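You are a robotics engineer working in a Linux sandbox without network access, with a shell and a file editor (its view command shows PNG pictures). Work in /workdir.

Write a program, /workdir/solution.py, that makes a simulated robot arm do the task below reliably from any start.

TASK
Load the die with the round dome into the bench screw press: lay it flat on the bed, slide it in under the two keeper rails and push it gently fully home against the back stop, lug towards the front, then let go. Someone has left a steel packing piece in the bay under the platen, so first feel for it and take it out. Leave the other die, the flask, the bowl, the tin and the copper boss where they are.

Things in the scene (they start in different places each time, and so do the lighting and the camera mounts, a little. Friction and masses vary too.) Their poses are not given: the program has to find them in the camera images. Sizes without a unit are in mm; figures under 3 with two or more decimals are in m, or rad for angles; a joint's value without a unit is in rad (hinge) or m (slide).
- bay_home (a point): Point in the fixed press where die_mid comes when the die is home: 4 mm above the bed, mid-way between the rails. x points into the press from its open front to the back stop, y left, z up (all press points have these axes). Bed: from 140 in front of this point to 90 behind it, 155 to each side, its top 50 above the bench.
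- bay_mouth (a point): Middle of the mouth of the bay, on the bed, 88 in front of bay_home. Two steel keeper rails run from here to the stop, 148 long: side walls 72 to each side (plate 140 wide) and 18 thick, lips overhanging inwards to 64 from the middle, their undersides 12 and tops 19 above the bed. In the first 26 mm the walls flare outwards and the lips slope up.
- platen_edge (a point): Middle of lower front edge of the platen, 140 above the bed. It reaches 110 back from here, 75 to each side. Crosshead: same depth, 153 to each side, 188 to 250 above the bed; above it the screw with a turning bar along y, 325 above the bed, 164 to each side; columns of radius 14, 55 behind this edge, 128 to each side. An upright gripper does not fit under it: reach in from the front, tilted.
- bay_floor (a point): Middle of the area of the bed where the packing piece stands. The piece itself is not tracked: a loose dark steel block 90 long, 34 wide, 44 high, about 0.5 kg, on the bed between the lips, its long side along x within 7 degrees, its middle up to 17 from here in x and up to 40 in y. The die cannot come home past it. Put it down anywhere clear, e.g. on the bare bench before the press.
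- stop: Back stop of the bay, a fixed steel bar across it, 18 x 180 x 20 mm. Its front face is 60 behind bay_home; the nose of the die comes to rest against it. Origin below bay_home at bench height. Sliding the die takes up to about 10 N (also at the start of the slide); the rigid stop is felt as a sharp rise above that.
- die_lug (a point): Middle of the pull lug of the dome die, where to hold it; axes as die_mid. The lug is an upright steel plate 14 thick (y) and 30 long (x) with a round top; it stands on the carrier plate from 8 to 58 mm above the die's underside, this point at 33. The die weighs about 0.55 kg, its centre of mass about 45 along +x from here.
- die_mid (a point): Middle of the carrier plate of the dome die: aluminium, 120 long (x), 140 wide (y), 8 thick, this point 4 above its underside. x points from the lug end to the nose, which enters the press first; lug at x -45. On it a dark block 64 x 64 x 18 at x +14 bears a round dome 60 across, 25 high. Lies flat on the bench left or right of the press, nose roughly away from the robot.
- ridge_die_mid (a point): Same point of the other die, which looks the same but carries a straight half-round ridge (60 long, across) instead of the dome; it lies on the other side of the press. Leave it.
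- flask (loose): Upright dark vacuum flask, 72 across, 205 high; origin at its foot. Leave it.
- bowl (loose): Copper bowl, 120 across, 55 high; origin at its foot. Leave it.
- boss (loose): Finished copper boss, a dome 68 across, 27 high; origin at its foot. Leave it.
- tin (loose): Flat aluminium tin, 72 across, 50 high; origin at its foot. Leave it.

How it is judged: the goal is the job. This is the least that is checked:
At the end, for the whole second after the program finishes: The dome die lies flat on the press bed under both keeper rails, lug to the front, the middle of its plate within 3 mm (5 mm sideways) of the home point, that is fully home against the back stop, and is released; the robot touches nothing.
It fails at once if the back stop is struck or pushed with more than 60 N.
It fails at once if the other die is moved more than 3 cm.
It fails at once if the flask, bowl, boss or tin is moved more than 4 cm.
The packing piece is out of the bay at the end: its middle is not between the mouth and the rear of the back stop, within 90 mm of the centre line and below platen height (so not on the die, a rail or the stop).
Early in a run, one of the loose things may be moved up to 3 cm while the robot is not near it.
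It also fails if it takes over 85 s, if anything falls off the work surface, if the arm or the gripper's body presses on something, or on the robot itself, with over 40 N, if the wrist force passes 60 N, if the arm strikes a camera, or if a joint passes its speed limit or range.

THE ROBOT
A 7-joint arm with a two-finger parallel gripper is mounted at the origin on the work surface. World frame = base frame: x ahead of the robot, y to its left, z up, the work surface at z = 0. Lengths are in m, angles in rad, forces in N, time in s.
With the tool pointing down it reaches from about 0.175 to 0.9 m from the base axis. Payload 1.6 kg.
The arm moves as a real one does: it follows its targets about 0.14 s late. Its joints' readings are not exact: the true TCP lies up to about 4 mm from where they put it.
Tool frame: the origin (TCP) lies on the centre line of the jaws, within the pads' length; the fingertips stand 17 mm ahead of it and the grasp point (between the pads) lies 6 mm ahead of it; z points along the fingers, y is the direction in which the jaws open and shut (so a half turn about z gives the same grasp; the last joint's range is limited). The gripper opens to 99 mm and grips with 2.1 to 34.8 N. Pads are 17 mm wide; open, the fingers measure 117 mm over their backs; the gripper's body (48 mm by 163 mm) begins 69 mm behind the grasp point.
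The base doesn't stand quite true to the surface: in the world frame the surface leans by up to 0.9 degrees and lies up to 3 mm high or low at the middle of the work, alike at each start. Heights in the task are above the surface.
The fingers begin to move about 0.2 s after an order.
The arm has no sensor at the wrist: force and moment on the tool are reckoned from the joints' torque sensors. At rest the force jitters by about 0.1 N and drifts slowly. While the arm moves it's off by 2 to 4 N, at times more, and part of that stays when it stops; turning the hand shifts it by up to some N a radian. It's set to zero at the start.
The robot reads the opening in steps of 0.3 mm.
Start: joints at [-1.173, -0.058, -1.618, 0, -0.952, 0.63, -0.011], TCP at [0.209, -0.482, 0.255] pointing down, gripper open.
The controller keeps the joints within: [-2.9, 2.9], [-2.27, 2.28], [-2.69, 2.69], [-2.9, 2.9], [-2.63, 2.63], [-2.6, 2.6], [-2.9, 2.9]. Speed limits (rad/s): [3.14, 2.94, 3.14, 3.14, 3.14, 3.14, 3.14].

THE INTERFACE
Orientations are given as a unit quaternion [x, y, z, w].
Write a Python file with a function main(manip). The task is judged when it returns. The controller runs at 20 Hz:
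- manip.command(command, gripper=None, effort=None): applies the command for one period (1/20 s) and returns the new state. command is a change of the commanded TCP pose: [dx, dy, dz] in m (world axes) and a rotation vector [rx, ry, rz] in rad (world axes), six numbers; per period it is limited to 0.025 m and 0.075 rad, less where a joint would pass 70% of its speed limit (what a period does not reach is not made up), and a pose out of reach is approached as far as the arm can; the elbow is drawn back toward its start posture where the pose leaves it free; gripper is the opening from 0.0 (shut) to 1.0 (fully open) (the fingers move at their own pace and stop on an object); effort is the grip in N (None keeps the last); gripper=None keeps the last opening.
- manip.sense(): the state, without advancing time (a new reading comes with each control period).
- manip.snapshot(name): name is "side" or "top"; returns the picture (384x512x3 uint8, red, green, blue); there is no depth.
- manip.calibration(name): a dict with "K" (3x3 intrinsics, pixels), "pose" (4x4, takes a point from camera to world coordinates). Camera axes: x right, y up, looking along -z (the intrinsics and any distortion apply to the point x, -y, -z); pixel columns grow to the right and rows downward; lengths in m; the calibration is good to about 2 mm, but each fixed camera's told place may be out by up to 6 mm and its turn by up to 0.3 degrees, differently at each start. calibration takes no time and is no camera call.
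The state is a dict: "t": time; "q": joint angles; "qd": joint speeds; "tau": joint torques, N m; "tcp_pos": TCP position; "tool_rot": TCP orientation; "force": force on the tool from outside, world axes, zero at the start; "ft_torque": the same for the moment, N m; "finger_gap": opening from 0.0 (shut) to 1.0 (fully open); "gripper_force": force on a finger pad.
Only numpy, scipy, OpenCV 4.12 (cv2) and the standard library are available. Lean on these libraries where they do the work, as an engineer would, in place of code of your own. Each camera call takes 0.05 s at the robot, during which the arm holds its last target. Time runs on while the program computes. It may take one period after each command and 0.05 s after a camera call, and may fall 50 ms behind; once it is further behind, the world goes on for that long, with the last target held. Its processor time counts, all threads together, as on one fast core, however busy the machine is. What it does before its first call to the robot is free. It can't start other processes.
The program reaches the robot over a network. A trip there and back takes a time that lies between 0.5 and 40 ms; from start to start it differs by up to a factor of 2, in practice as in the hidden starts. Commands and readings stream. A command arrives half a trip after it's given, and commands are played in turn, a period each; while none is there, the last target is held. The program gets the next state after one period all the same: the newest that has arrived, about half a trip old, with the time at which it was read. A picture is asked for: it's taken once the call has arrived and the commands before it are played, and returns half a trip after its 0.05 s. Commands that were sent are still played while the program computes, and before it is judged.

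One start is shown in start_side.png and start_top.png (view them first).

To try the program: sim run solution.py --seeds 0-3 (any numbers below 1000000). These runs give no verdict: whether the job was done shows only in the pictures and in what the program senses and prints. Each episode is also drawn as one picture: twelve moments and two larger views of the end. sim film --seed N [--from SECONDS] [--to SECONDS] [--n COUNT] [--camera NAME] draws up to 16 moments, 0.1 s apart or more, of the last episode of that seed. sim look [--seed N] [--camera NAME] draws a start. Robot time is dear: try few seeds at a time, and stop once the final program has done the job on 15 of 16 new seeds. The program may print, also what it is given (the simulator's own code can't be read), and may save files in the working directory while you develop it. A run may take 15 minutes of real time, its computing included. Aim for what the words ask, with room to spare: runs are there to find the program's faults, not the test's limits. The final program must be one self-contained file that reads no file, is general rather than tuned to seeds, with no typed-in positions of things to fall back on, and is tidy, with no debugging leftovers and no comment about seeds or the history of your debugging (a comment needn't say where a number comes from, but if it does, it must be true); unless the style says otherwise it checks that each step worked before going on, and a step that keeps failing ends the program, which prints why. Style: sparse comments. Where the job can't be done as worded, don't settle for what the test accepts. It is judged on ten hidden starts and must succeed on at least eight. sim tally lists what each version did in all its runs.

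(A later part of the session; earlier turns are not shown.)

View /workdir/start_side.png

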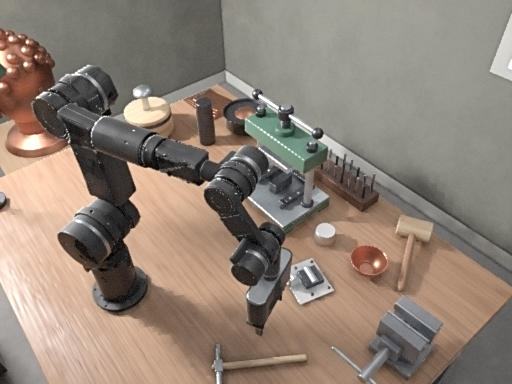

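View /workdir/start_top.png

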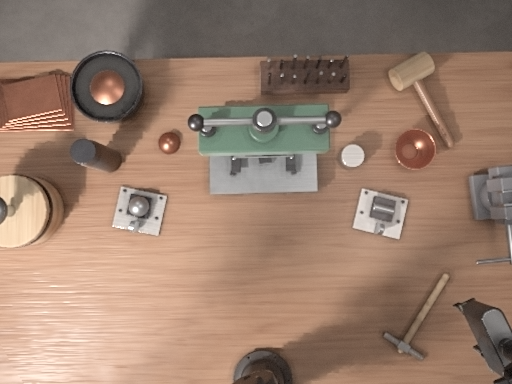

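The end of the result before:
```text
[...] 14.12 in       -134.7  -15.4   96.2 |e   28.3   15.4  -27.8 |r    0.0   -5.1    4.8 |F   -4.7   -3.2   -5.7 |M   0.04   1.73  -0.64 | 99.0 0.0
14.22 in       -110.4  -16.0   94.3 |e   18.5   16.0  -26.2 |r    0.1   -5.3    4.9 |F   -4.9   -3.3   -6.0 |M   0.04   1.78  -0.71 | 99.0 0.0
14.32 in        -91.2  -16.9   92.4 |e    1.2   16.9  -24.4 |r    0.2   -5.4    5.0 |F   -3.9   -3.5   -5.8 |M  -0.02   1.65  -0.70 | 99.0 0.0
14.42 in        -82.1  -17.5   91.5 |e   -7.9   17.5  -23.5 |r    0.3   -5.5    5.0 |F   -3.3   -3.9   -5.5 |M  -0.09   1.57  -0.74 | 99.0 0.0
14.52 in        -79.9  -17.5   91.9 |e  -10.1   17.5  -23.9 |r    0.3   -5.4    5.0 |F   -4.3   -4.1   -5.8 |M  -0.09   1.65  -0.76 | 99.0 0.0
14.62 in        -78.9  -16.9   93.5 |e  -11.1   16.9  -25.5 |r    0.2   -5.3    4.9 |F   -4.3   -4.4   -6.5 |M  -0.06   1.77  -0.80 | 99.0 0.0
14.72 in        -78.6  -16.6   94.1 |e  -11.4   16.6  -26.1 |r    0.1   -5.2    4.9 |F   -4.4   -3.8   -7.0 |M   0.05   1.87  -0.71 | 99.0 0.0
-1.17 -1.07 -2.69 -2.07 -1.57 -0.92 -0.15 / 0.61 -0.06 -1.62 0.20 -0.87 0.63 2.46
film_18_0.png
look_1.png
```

```bash
cd /workdir; python3 - <<'E'
import pickle,numpy as np
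np.set_printoptions(precision=2,suppress=True,linewidth=200)
log,p=pickle.load(open('data/e1.pkl','rb'))
for s in log[::6]: print(round(s['t'],2),s['q'],s['tcp_pos'])
E
```

View /workdir/pics/film_18_0.png

```text
0.12 [-1.17 -0.06 -1.62  0.   -0.95  0.63 -0.01] [ 0.21 -0.48  0.26]
0.42 [-1.17 -0.07 -1.63  0.   -0.95  0.62 -0.02] [ 0.21 -0.48  0.25]
0.72 [-1.14 -0.18 -1.74  0.04 -0.96  0.55 -0.05] [ 0.23 -0.45  0.25]
1.02 [-1.07 -0.37 -1.94  0.1  -0.97  0.42 -0.1 ] [ 0.26 -0.39  0.23]
1.32 [-0.95 -0.62 -2.17  0.17 -0.99  0.26 -0.15] [ 0.31 -0.31  0.21]
1.62 [-0.73 -0.88 -2.4   0.2  -1.01  0.08 -0.12] [ 0.35 -0.22  0.19]
1.92 [-0.35 -1.05 -2.57  0.03 -1.   -0.12  0.12] [ 0.4  -0.13  0.17]
2.22 [ 0.13 -1.03 -2.68 -0.45 -0.97 -0.27  0.69] [ 0.44 -0.06  0.15]
2.52 [ 0.47 -0.78 -2.69 -0.97 -1.17 -0.52  1.34] [ 0.46 -0.03  0.14]
2.82 [ 0.61 -0.52 -2.69 -1.3  -1.4  -0.74  1.79] [ 0.46 -0.02  0.13]
3.12 [ 0.61 -0.52 -2.69 -1.33 -1.42 -0.76  1.83] [ 0.47 -0.02  0.13]
3.42 [ 0.61 -0.51 -2.69 -1.34 -1.41 -0.76  1.84] [ 0.47 -0.02  0.13]
3.72 [ 0.43 -0.39 -2.69 -1.61 -1.05 -0.55  2.02] [ 0.51 -0.02  0.11]
4.02 [ 0.34 -0.35 -2.69 -1.75 -0.88 -0.44  2.12] [ 0.53 -0.03  0.09]
4.32 [ 0.34 -0.34 -2.69 -1.78 -0.88 -0.44  2.15] [ 0.53 -0.03  0.09]
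4.62 [ 0.34 -0.32 -2.69 -1.82 -0.89 -0.45  2.19] [ 0.53 -0.02  0.09]
4.92 [ 0.34 -0.3  -2.69 -1.85 -0.89 -0.44  2.23] [ 0.53 -0.02  0.08]
5.22 [ 0.34 -0.28 -2.69 -1.89 -0.89 -0.44  2.27] [ 0.53 -0.02  0.08]
5.52 [ 0.33 -0.26 -2.69 -1.92 -0.89 -0.43  2.31] [ 0.53 -0.02  0.07]
5.82 [ 0.33 -0.23 -2.69 -2.   -0.93 -0.46  2.39] [ 0.54 -0.03  0.07]
6.12 [ 0.32 -0.18 -2.69 -2.07 -0.99 -0.49  2.46] [ 0.54 -0.03  0.07]
6.42 [ 0.32 -0.18 -2.69 -2.07 -0.99 -0.49  2.46] [ 0.54 -0.03  0.07]
6.72 [ 0.33 -0.18 -2.69 -2.03 -1.   -0.51  2.43] [ 0.54 -0.03  0.07]
7.02 [ 0.4  -0.26 -2.68 -1.82 -1.05 -0.54  2.24] [ 0.52 -0.03  0.08]
7.32 [ 0.57 -0.31 -2.69 -1.58 -1.29 -0.68  2.13] [ 0.49 -0.01  0.1 ]
7.62 [ 0.56 -0.17 -2.69 -1.74 -1.27 -0.66  2.31] [ 0.49 -0.01  0.07]
7.92 [ 0.55 -0.18 -2.69 -1.75 -1.27 -0.66  2.33] [ 0.5  -0.01  0.07]
8.22 [ 0.54 -0.17 -2.68 -1.76 -1.26 -0.65  2.33] [ 0.5  -0.01  0.07]
8.52 [ 0.53 -0.16 -2.68 -1.77 -1.24 -0.64  2.33] [ 0.5  -0.01  0.07]
8.82 [ 0.51 -0.15 -2.67 -1.79 -1.23 -0.64  2.34] [ 0.51 -0.01  0.07]
9.12 [ 0.5  -0.14 -2.66 -1.8  -1.22 -0.63  2.34] [ 0.51 -0.01  0.07]
9.42 [ 0.49 -0.14 -2.65 -1.81 -1.2  -0.63  2.34] [ 0.52 -0.01  0.07]
9.72 [ 0.47 -0.13 -2.64 -1.83 -1.19 -0.62  2.34] [ 0.52 -0.01  0.07]
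10.02 [ 0.46 -0.12 -2.64 -1.84 -1.18 -0.62  2.35] [ 0.53 -0.01  0.07]
10.32 [ 0.45 -0.11 -2.63 -1.85 -1.16 -0.61  2.35] [ 0.53 -0.01  0.07]
10.62 [ 0.44 -0.1  -2.62 -1.86 -1.15 -0.61  2.35] [ 0.53 -0.02  0.07]
10.92 [ 0.44 -0.1  -2.62 -1.87 -1.15 -0.61  2.35] [ 0.54 -0.02  0.07]
11.22 [ 0.47 -0.12 -2.64 -1.83 -1.19 -0.62  2.34] [ 0.52 -0.01  0.07]
11.52 [ 0.58 -0.18 -2.67 -1.68 -1.35 -0.72  2.26] [ 0.49 -0.01  0.08]
11.82 [ 0.6  -0.27 -2.54 -1.38 -1.56 -0.9   1.92] [ 0.49 -0.01  0.14]
12.12 [ 0.6  -0.28 -2.52 -1.33 -1.57 -0.92  1.86] [ 0.49 -0.01  0.14]
12.42 [ 0.6  -0.29 -2.52 -1.32 -1.56 -0.9   1.84] [ 0.49 -0.01  0.15]
12.72 [ 0.6  -0.3  -2.52 -1.31 -1.54 -0.89  1.83] [ 0.49 -0.01  0.15]
13.02 [ 0.59 -0.31 -2.52 -1.3  -1.53 -0.87  1.81] [ 0.49 -0.01  0.15]
13.32 [ 0.59 -0.32 -2.52 -1.29 -1.52 -0.86  1.8 ] [ 0.49 -0.01  0.15]
13.62 [ 0.59 -0.33 -2.52 -1.28 -1.51 -0.85  1.79] [ 0.49 -0.01  0.15]
13.92 [ 0.58 -0.33 -2.52 -1.28 -1.48 -0.83  1.78] [ 0.5  -0.01  0.15]
14.22 [ 0.44 -0.2  -2.41 -1.34 -1.3  -0.76  1.76] [ 0.55 -0.02  0.14]
14.52 [ 0.37 -0.16 -2.35 -1.32 -1.15 -0.66  1.68] [ 0.58 -0.02  0.14]
```

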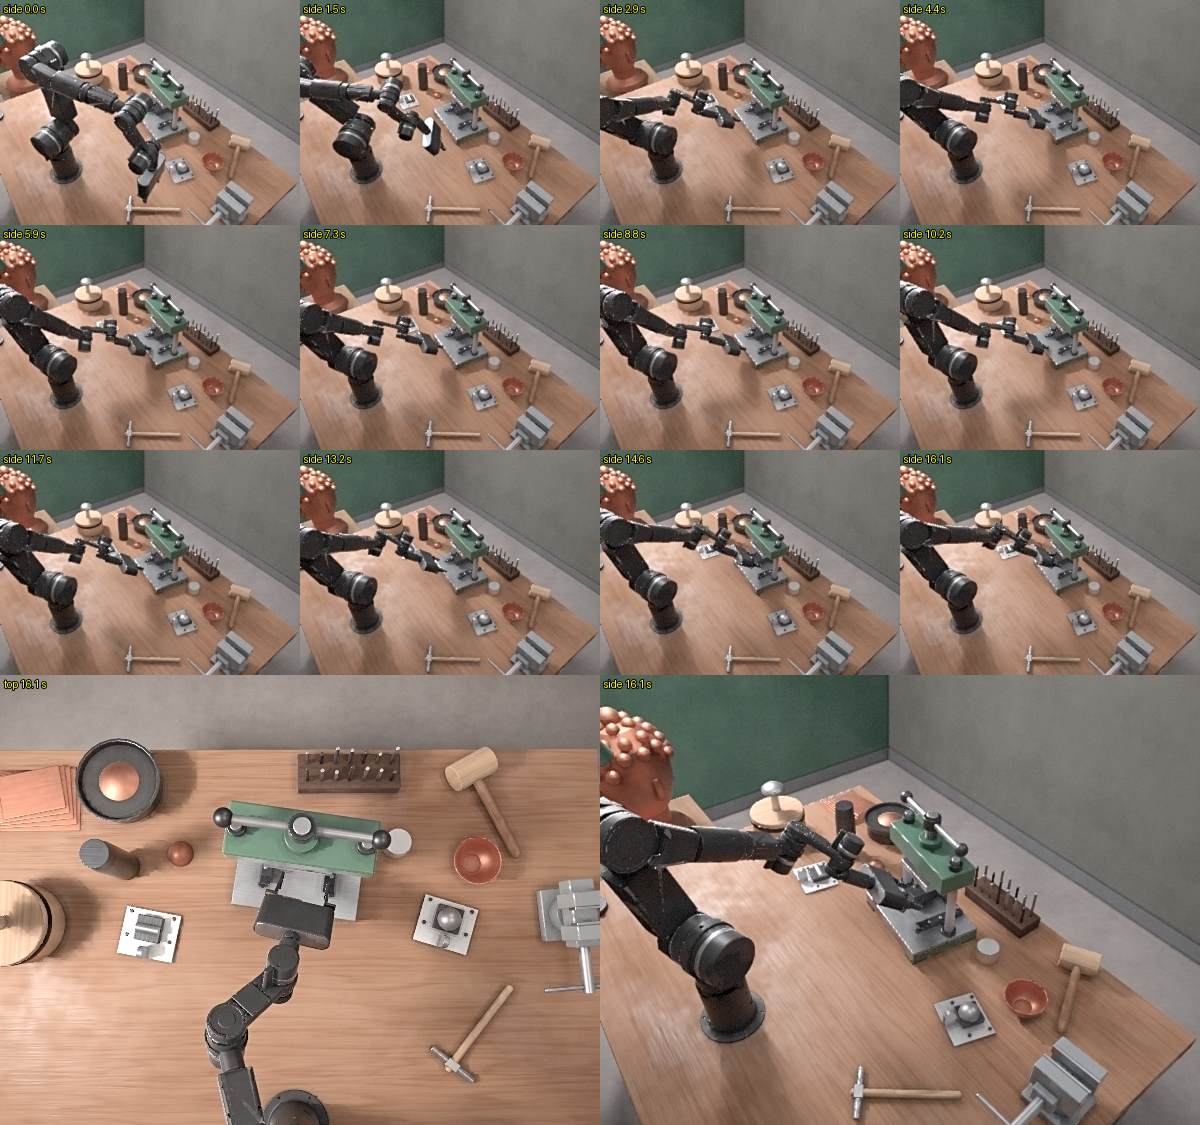

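```bash
cd /workdir; cat > fk.py <<'E'
import pickle,numpy as np,itertools
from scipy.spatial.transform import Rotation as R
from scipy.optimize import least_squares
np.set_printoptions(precision=4,suppress=True,linewidth=200)
log,p=pickle.load(open('data/e1.pkl','rb'))
Q=np.array([s['q'] for s in log]);P=np.array([s['tcp_pos'] for s in log]);Rr=R.from_quat([s['tool_rot'] for s in log])
def chain(Q,ax):
    r=R.identity(len(Q));out=[r]
    for i in range(7):
        r=r*R.from_rotvec(Q[:,i:i+1]*ax[i]);out.append(r)
    return out
best=[]
I=np.eye(3)
for a4,a7 in itertools.product([0,2],[0,2]):
  for sg in itertools.product([1,-1],repeat=6):
    ax=np.array([I[2],I[1],I[1],I[a4],I[1],I[1],I[a7]])*np.r_[1,sg][:,None]
    e=chain(Q[::8],ax)[-1].inv()*Rr[::8]
    best.append(((e*e.mean().inv()).magnitude().mean(),ax,e.mean()))
best.sort(key=lambda b:b[0]);print([b[0] for b in best[:4]]);_,ax,e=best[0];print(ax,e.as_matrix())
A=np.concatenate([r.as_matrix() for r in chain(Q,ax)],2).reshape(-1,24)
L=np.linalg.lstsq(A,P.ravel(),rcond=1e-5)[0];print(L.reshape(8,3),np.abs(A@L-P.ravel()).max())
pickle.dump((ax,e.as_matrix(),L.reshape(8,3)),open('data/fk.pkl','wb'))
E
python3 fk.py
```

```text
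[np.float64(2.6061164577033447e-16), np.float64(0.24237590965488592), np.float64(0.28834742127199614), np.float64(0.29716358916575136)]
[[ 0.  0.  1.]
 [ 0.  1.  0.]
 [-0. -1. -0.]
 [ 0.  0.  1.]
 [-0. -1. -0.]
 [ 0.  1.  0.]
 [ 0.  0.  1.]] [[ 1. -0. -0.]
 [ 0.  1.  0.]
 [-0. -0.  1.]]
[[-0.     -0.      0.1395]
 [ 0.      0.0045  0.1395]
 [ 0.      0.0045  0.3605]
 [ 0.      0.0045  0.2339]
 [-0.     -0.0025  0.2339]
 [ 0.     -0.0025  0.1323]
 [ 0.     -0.0025  0.1407]
 [ 0.      0.      0.1407]] 9.992007221626409e-16
```

```bash
cd /workdir; cat > kin.py <<'E'
import pickle,numpy as np
from scipy.spatial.transform import Rotation as R
np.set_printoptions(precision=2,suppress=True,linewidth=200)
ax,_,L=pickle.load(open('data/fk.pkl','rb'))
L=np.array([[0,0,0],[0,.0045,.279],[0,.0045,.3605],[0,.0045,0],[0,-.0025,.4678],[0,-.0025,.1323],[0,-.0025,0],[0,0,.2814]])
Q0=np.array([-1.173,-0.058,-1.618,0,-0.952,0.63,-0.011]);LIM=np.array([2.9,2.27,2.69,2.9,2.63,2.6,2.9])
def fk(q):
    r=np.eye(3);p=L[0].copy();A=[];O=[]
    for i in range(7):
        A.append(r@ax[i]);O.append(p.copy());r=r@R.from_rotvec(q[i]*ax[i]).as_matrix();p=p+r@L[i+1]
    A=np.array(A);O=np.array(O)
    return p,r,np.vstack([np.cross(A,p-O).T,A.T]),O
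if __name__=='__main__':
    log,p=pickle.load(open('data/e1.pkl','rb'))
    np.set_printoptions(precision=4)
    for i in list(range(4,280,8)):
        q=log[i]['q'];dq=(log[i+2]['q']-log[i-2]['q'])/4;J=fk(q)[2];N=np.eye(7)-np.linalg.pinv(J)@J
        n=np.linalg.svd(J)[2][-1];n*=np.sign(n[3])
        print(round(log[i]['t'],2),np.r_[n@dq,n@(Q0-q)],n,np.abs(fk(q)[0]-log[i]['tcp_pos']).max().round(4))
E
python3 kin.py
```

```text
0.32 [ 0.0001 -0.0004] [-0.      0.1848  0.279   0.     -0.7118 -0.6176 -0.    ] 0.0001
0.72 [-0.0001 -0.0008] [-0.0043  0.1914  0.268   0.0001 -0.7049 -0.6282 -0.0014] 0.0001
1.12 [-0.0001 -0.0014] [-0.0172  0.2184  0.2489  0.0031 -0.683  -0.6506 -0.0136] 0.0001
1.52 [0.     0.0219] [-0.0405  0.2862  0.2363  0.0239 -0.6338 -0.6748 -0.0542] 0.0001
1.92 [0.0025 0.0866] [-0.0113  0.3969  0.2461  0.0135 -0.5452 -0.6957 -0.0202] 0.0001
2.32 [-0.1408  1.0172] [-0.2174 -0.3575 -0.139   0.346   0.449   0.4988 -0.4852] 0.0001
2.72 [-0.0917  2.2486] [-0.1189 -0.3528 -0.0165  0.3947  0.426   0.4381 -0.5761] 0.0001
3.12 [-0.0009  2.4089] [-0.0867 -0.3488 -0.0007  0.4129  0.4175  0.4318 -0.5828] 0.0001
3.52 [0.0004 2.429 ] [-0.089  -0.3344 -0.0002  0.4235  0.4262  0.4195 -0.5859] 0.0001
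3.92 [0.001  2.3991] [-0.1128 -0.2588 -0.0043  0.4201  0.5257  0.4029 -0.5524] 0.0001
4.32 [-0.0145  2.4063] [-0.1097 -0.2579 -0.0036  0.417   0.534   0.4053 -0.546 ] 0.0001
4.72 [-0.0053  2.4419] [-0.1003 -0.2618 -0.0023  0.4137  0.5415  0.4078 -0.5392] 0.0001
5.12 [-0.0059  2.445 ] [-0.0968 -0.2642 -0.0027  0.4047  0.5538  0.4131 -0.5288] 0.0001
5.52 [-0.0064  2.4466] [-0.0924 -0.2674 -0.0032  0.3949  0.5668  0.4186 -0.5172] 0.0001
5.92 [-0.0292  2.5839] [-0.0486 -0.2805 -0.0005  0.4092  0.5677  0.4152 -0.5067] 0.0001
6.32 [-0.0002  2.5818] [-0.0426 -0.2848 -0.0021  0.4028  0.5765  0.4189 -0.4969] 0.0001
6.72 [0.0173 2.6234] [-0.0401 -0.2802  0.0008  0.4188  0.5594  0.4126 -0.5112] 0.0001
7.12 [0.006  2.5935] [-0.0603 -0.3037  0.0002  0.434   0.482   0.4077 -0.5632] 0.0001
7.52 [-0.0287  2.6953] [-0.0305 -0.3238 -0.0015  0.4261  0.4833  0.4197 -0.5504] 0.0001
7.92 [-0.0001  2.7137] [-0.0248 -0.3236 -0.0025  0.4251  0.491   0.42   -0.5445] 0.0001
8.32 [-0.0001  2.7104] [-0.0261 -0.3183 -0.0027  0.4237  0.4981  0.4225 -0.5403] 0.0001
8.72 [0.    2.704] [-0.0276 -0.3124 -0.0031  0.4217  0.5063  0.4254 -0.5353] 0.0001
9.12 [0.     2.6965] [-0.0292 -0.3068 -0.0035  0.4192  0.5144  0.4286 -0.5301] 0.0001
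9.52 [0.     2.6878] [-0.0308 -0.3013 -0.0039  0.4163  0.5225  0.4319 -0.5248] 0.0001
9.92 [0.     2.6778] [-0.0325 -0.2961 -0.0043  0.4131  0.5304  0.4355 -0.5192] 0.0001
10.32 [0.     2.6668] [-0.0342 -0.2911 -0.0047  0.4095  0.5383  0.4392 -0.5135] 0.0001
10.72 [0.     2.6578] [-0.0355 -0.2874 -0.005   0.4065  0.5442  0.4422 -0.5091] 0.0001
11.12 [-0.0007  2.6578] [-0.0353 -0.2886 -0.0052  0.4063  0.5434  0.4421 -0.5095] 0.0001
11.52 [0.019  2.7445] [-0.0173 -0.3225  0.0039  0.4345  0.4698  0.4249 -0.5528] 0.0001
11.92 [0.0067 2.5631] [-0.0327 -0.317  -0.0047  0.3859  0.4719  0.5151 -0.5113] 0.0001
12.32 [0.005 2.524] [-0.0395 -0.3194 -0.0084  0.3792  0.4739  0.5192 -0.5084] 0.0001
12.72 [0.0046 2.483 ] [-0.0459 -0.3214 -0.0129  0.372   0.4784  0.5222 -0.5045] 0.0001
13.12 [0.0044 2.4444] [-0.0519 -0.3232 -0.0171  0.3656  0.4824  0.5247 -0.5009] 0.0001
13.52 [0.0041 2.4084] [-0.0575 -0.3248 -0.021   0.3599  0.4858  0.5266 -0.4979] 0.0001
13.92 [0.0061 2.38  ] [-0.0641 -0.3223 -0.024   0.3579  0.4901  0.5258 -0.4967] 0.0001
```

```bash
cd /workdir; cat > emu.py <<'E'
from kin import *
import sys
def tool(yaw,tilt): return R.from_euler('ZY',[yaw,np.pi-np.radians(tilt)])
class E:
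    def __init__(s): s.q=Q0.copy(); s.out=[]
    def mv(s,name,p,r,n=25):
        p0,r0,_,_=fk(s.q); r0=R.from_matrix(r0); w=(r*r0.inv()).as_rotvec(); m=0; sp=0
        for u in np.arange(1,n+1)/n:
            qa=s.q.copy()
            for _ in range(2):
                a,b,J,_=fk(s.q); e=np.r_[p0+u*(p-p0)-a,(R.from_rotvec(u*w)*r0*R.from_matrix(b).inv()).as_rotvec()]
                Ji=np.linalg.pinv(J); s.q+=Ji@e+.002*(np.eye(7)-Ji@J)@(Q0-s.q)
            m=min(m,s.q[2]); sp+=abs(s.q-qa).max()
        s.out.append((name,m,sp,s.q.copy()))
def run(px,py,pyaw,side,dyaw,dx=.44,TB=48,TD=30,park=(-.21,.16,.5)):
    e=E(); Rp=R.from_euler('z',pyaw); P=lambda *x:np.array([px,py,.05])+Rp.apply(x)
    e.mv('pre',P(-.12,0,.06),tool(pyaw,TD),50)
    e.mv('z',P(-.12,0,.015),tool(pyaw,TD))
    e.mv('x',P(-.175,0,.0),tool(pyaw,TD))
    e.mv('up',P(-.15,0,.07),tool(pyaw,TD))
    e.mv('tilt',P(-.1,0,.07),tool(pyaw,TB))
    e.mv('blk',P(-.025,0,.04),tool(pyaw,TB))
    e.mv('out',P(-.12,0,.07),tool(pyaw,TB))
    e.mv('side',P(park[0],-side*park[1],.07),tool(pyaw+side*park[2],TB))
    e.mv('down',P(park[0],-side*park[1],-.01),tool(pyaw+side*park[2],TB))
    e.mv('up',P(park[0],-side*park[1],.07),tool(pyaw+side*park[2],TB))
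    e.mv('rail',P(-.11,0,.06),tool(pyaw,TD))
    e.mv('rail',P(-.055,0,.025),tool(pyaw,TD))
    e.mv('rail',P(-.14,0,.1),tool(pyaw,TD))
    e.mv('die',np.array([dx-.045,side*.33,.12]),tool(dyaw,TD))
    e.mv('die',np.array([dx-.045,side*.33,.04]),tool(dyaw,TD))
    e.mv('die',np.array([dx-.045,side*.33,.12]),tool(dyaw,TD))
    e.mv('lay',P(-.205,0,.07),tool(pyaw,TD))
    e.mv('lay',P(-.205,0,.037),tool(pyaw,TD))
    e.mv('home',P(-.045,0,.037),tool(pyaw,TD))
    return e.out
if __name__=='__main__':
  for a in [(.625,0,0,1,.28),(.625,.04,-.14,-1,-.28),(.625,.04,-.14,1,-.28)]:
    print(a)
    for o in run(*a): print('  %-5s %.2f %.2f'%o[:3],o[3])
E
python3 emu.py
```

```text
(0.625, 0, 0, 1, 0.28)
  pre   -2.30 1.26 [-0.02 -0.43 -2.3   0.01 -0.74  0.01 -0.03]
  z     -2.34 0.08 [-0.02 -0.35 -2.34  0.02 -0.67 -0.05 -0.03]
  x     -2.48 0.17 [-0.03 -0.52 -2.48  0.02 -0.75 -0.09 -0.04]
  up    -2.48 0.13 [-0.02 -0.55 -2.35  0.02 -0.81  0.01 -0.03]
  tilt  -2.50 0.25 [-0.04 -0.58 -2.5   0.07 -0.62 -0.24 -0.09]
  blk   -2.50 0.35 [-0.04 -0.23 -2.34  0.14 -0.45 -0.25 -0.16]
  out   -2.55 0.43 [-0.04 -0.67 -2.55  0.07 -0.67 -0.24 -0.09]
  side  -2.69 1.78 [-1.01 -0.48 -2.5   0.9  -0.47  0.76 -1.87]
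  down  -2.51 0.23 [-1.   -0.25 -2.51  0.99 -0.41  0.68 -2.08]
  up    -2.51 0.21 [-1.02 -0.46 -2.48  0.9  -0.54  0.7  -1.88]
  rail  -2.54 1.86 [-0.02 -0.43 -2.33  0.01 -0.58  0.14 -0.03]
  rail  -2.32 0.24 [-0.02 -0.19 -2.22  0.01 -0.49  0.1  -0.03]
  rail  -2.34 0.40 [-0.02 -0.59 -2.34  0.01 -0.7   0.17 -0.03]
  die   -2.39 0.92 [ 0.9  -0.39 -2.29 -0.4  -0.59  0.25  0.83]
  die   -2.35 0.15 [ 0.9  -0.24 -2.35 -0.5  -0.48  0.17  0.96]
  die   -2.35 0.15 [ 0.9  -0.39 -2.29 -0.4  -0.58  0.26  0.83]
  lay   -2.51 0.95 [-0.03 -0.82 -2.5   0.02 -0.83  0.1  -0.03]
  lay   -2.55 0.05 [-0.03 -0.77 -2.55  0.02 -0.79  0.05 -0.04]
  home  -2.53 0.59 [-0.02 -0.17 -2.17  0.01 -0.52  0.09 -0.02]
(0.625, 0.04, -0.14, -1, -0.28)
  pre   -2.31 1.53 [ 0.25 -0.39 -2.29 -0.28 -0.71  0.06  0.54]
  z     -2.33 0.08 [ 0.25 -0.32 -2.33 -0.32 -0.64  0.02  0.6 ]
  x     -2.47 0.16 [ 0.34 -0.47 -2.47 -0.36 -0.69  0.01  0.7 ]
  up    -2.47 0.14 [ 0.29 -0.51 -2.35 -0.28 -0.75  0.09  0.57]
  tilt  -2.55 0.54 [ 0.37 -0.55 -2.55 -0.82 -0.49  0.03  1.11]
  blk   -2.55 0.32 [ 0.24 -0.23 -2.41 -1.08 -0.28  0.04  1.31]
  out   -2.61 0.43 [ 0.39 -0.65 -2.61 -0.79 -0.46  0.1   1.08]
  side  -2.62 0.97 [ 0.99 -0.13 -2.24 -0.89 -0.43  0.83  2.03]
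  down  -2.25 0.18 [ 0.98  0.05 -2.25 -0.96 -0.38  0.76  2.18]
  up    -2.25 0.17 [ 1.   -0.12 -2.23 -0.89 -0.46  0.8   2.03]
  rail  -2.41 1.52 [ 0.22 -0.42 -2.35 -0.26 -0.46  0.28  0.51]
  rail  -2.34 0.24 [ 0.17 -0.18 -2.24 -0.27 -0.37  0.23  0.5 ]
  rail  -2.36 0.39 [ 0.26 -0.57 -2.36 -0.25 -0.58  0.31  0.51]
  die   -2.44 1.37 [-0.93 -0.41 -2.3   0.41 -0.52  0.34 -0.86]
  die   -2.36 0.15 [-0.93 -0.25 -2.36  0.51 -0.44  0.23 -0.99]
  die   -2.36 0.15 [-0.93 -0.4  -2.29  0.41 -0.56  0.3  -0.86]
  lay   -2.53 1.50 [ 0.37 -0.76 -2.5  -0.3  -0.74  0.22  0.63]
  lay   -2.54 0.05 [ 0.37 -0.71 -2.54 -0.33 -0.7   0.18  0.67]
  home  -2.53 0.55 [ 0.17 -0.16 -2.18 -0.26 -0.47  0.17  0.48]
(0.625, 0.04, -0.14, 1, -0.28)
  pre   -2.31 1.53 [ 0.25 -0.39 -2.29 -0.28 -0.71  0.06  0.54]
  z     -2.33 0.08 [ 0.25 -0.32 -2.33 -0.32 -0.64  0.02  0.6 ]
  x     -2.47 0.16 [ 0.34 -0.47 -2.47 -0.36 -0.69  0.01  0.7 ]
  up    -2.47 0.14 [ 0.29 -0.51 -2.35 -0.28 -0.75  0.09  0.57]
  tilt  -2.55 0.54 [ 0.37 -0.55 -2.55 -0.82 -0.49  0.03  1.11]
  blk   -2.55 0.32 [ 0.24 -0.23 -2.41 -1.08 -0.28  0.04  1.31]
  out   -2.61 0.43 [ 0.39 -0.65 -2.61 -0.79 -0.46  0.1   1.08]
  side  -2.78 2.65 [-0.98 -0.97 -2.74  0.86 -0.73  0.54 -1.57]
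  down  -2.80 0.25 [-0.94 -0.72 -2.8   0.97 -0.54  0.51 -1.81]
  up    -2.80 0.24 [-0.99 -0.95 -2.73  0.86 -0.75  0.51 -1.58]
  rail  -2.73 2.12 [ 0.24 -0.36 -2.26 -0.27 -0.71  0.05  0.53]
  rail  -2.26 0.22 [ 0.19 -0.14 -2.17 -0.28 -0.6   0.03  0.51]
  rail  -2.28 0.37 [ 0.27 -0.51 -2.28 -0.26 -0.79  0.11  0.53]
  die   -2.29 1.03 [ 1.04 -0.15 -2.1  -0.57 -0.7   0.42  1.55]
  die   -2.15 0.13 [ 1.04 -0.02 -2.15 -0.63 -0.61  0.36  1.67]
  die   -2.15 0.14 [ 1.04 -0.16 -2.1  -0.57 -0.69  0.43  1.55]
  lay   -2.45 0.93 [ 0.39 -0.7  -2.45 -0.31 -0.86  0.09  0.65]
  lay   -2.50 0.06 [ 0.39 -0.66 -2.5  -0.34 -0.8   0.06  0.69]
  home  -2.49 0.52 [ 0.18 -0.14 -2.15 -0.26 -0.57  0.08  0.48]
```

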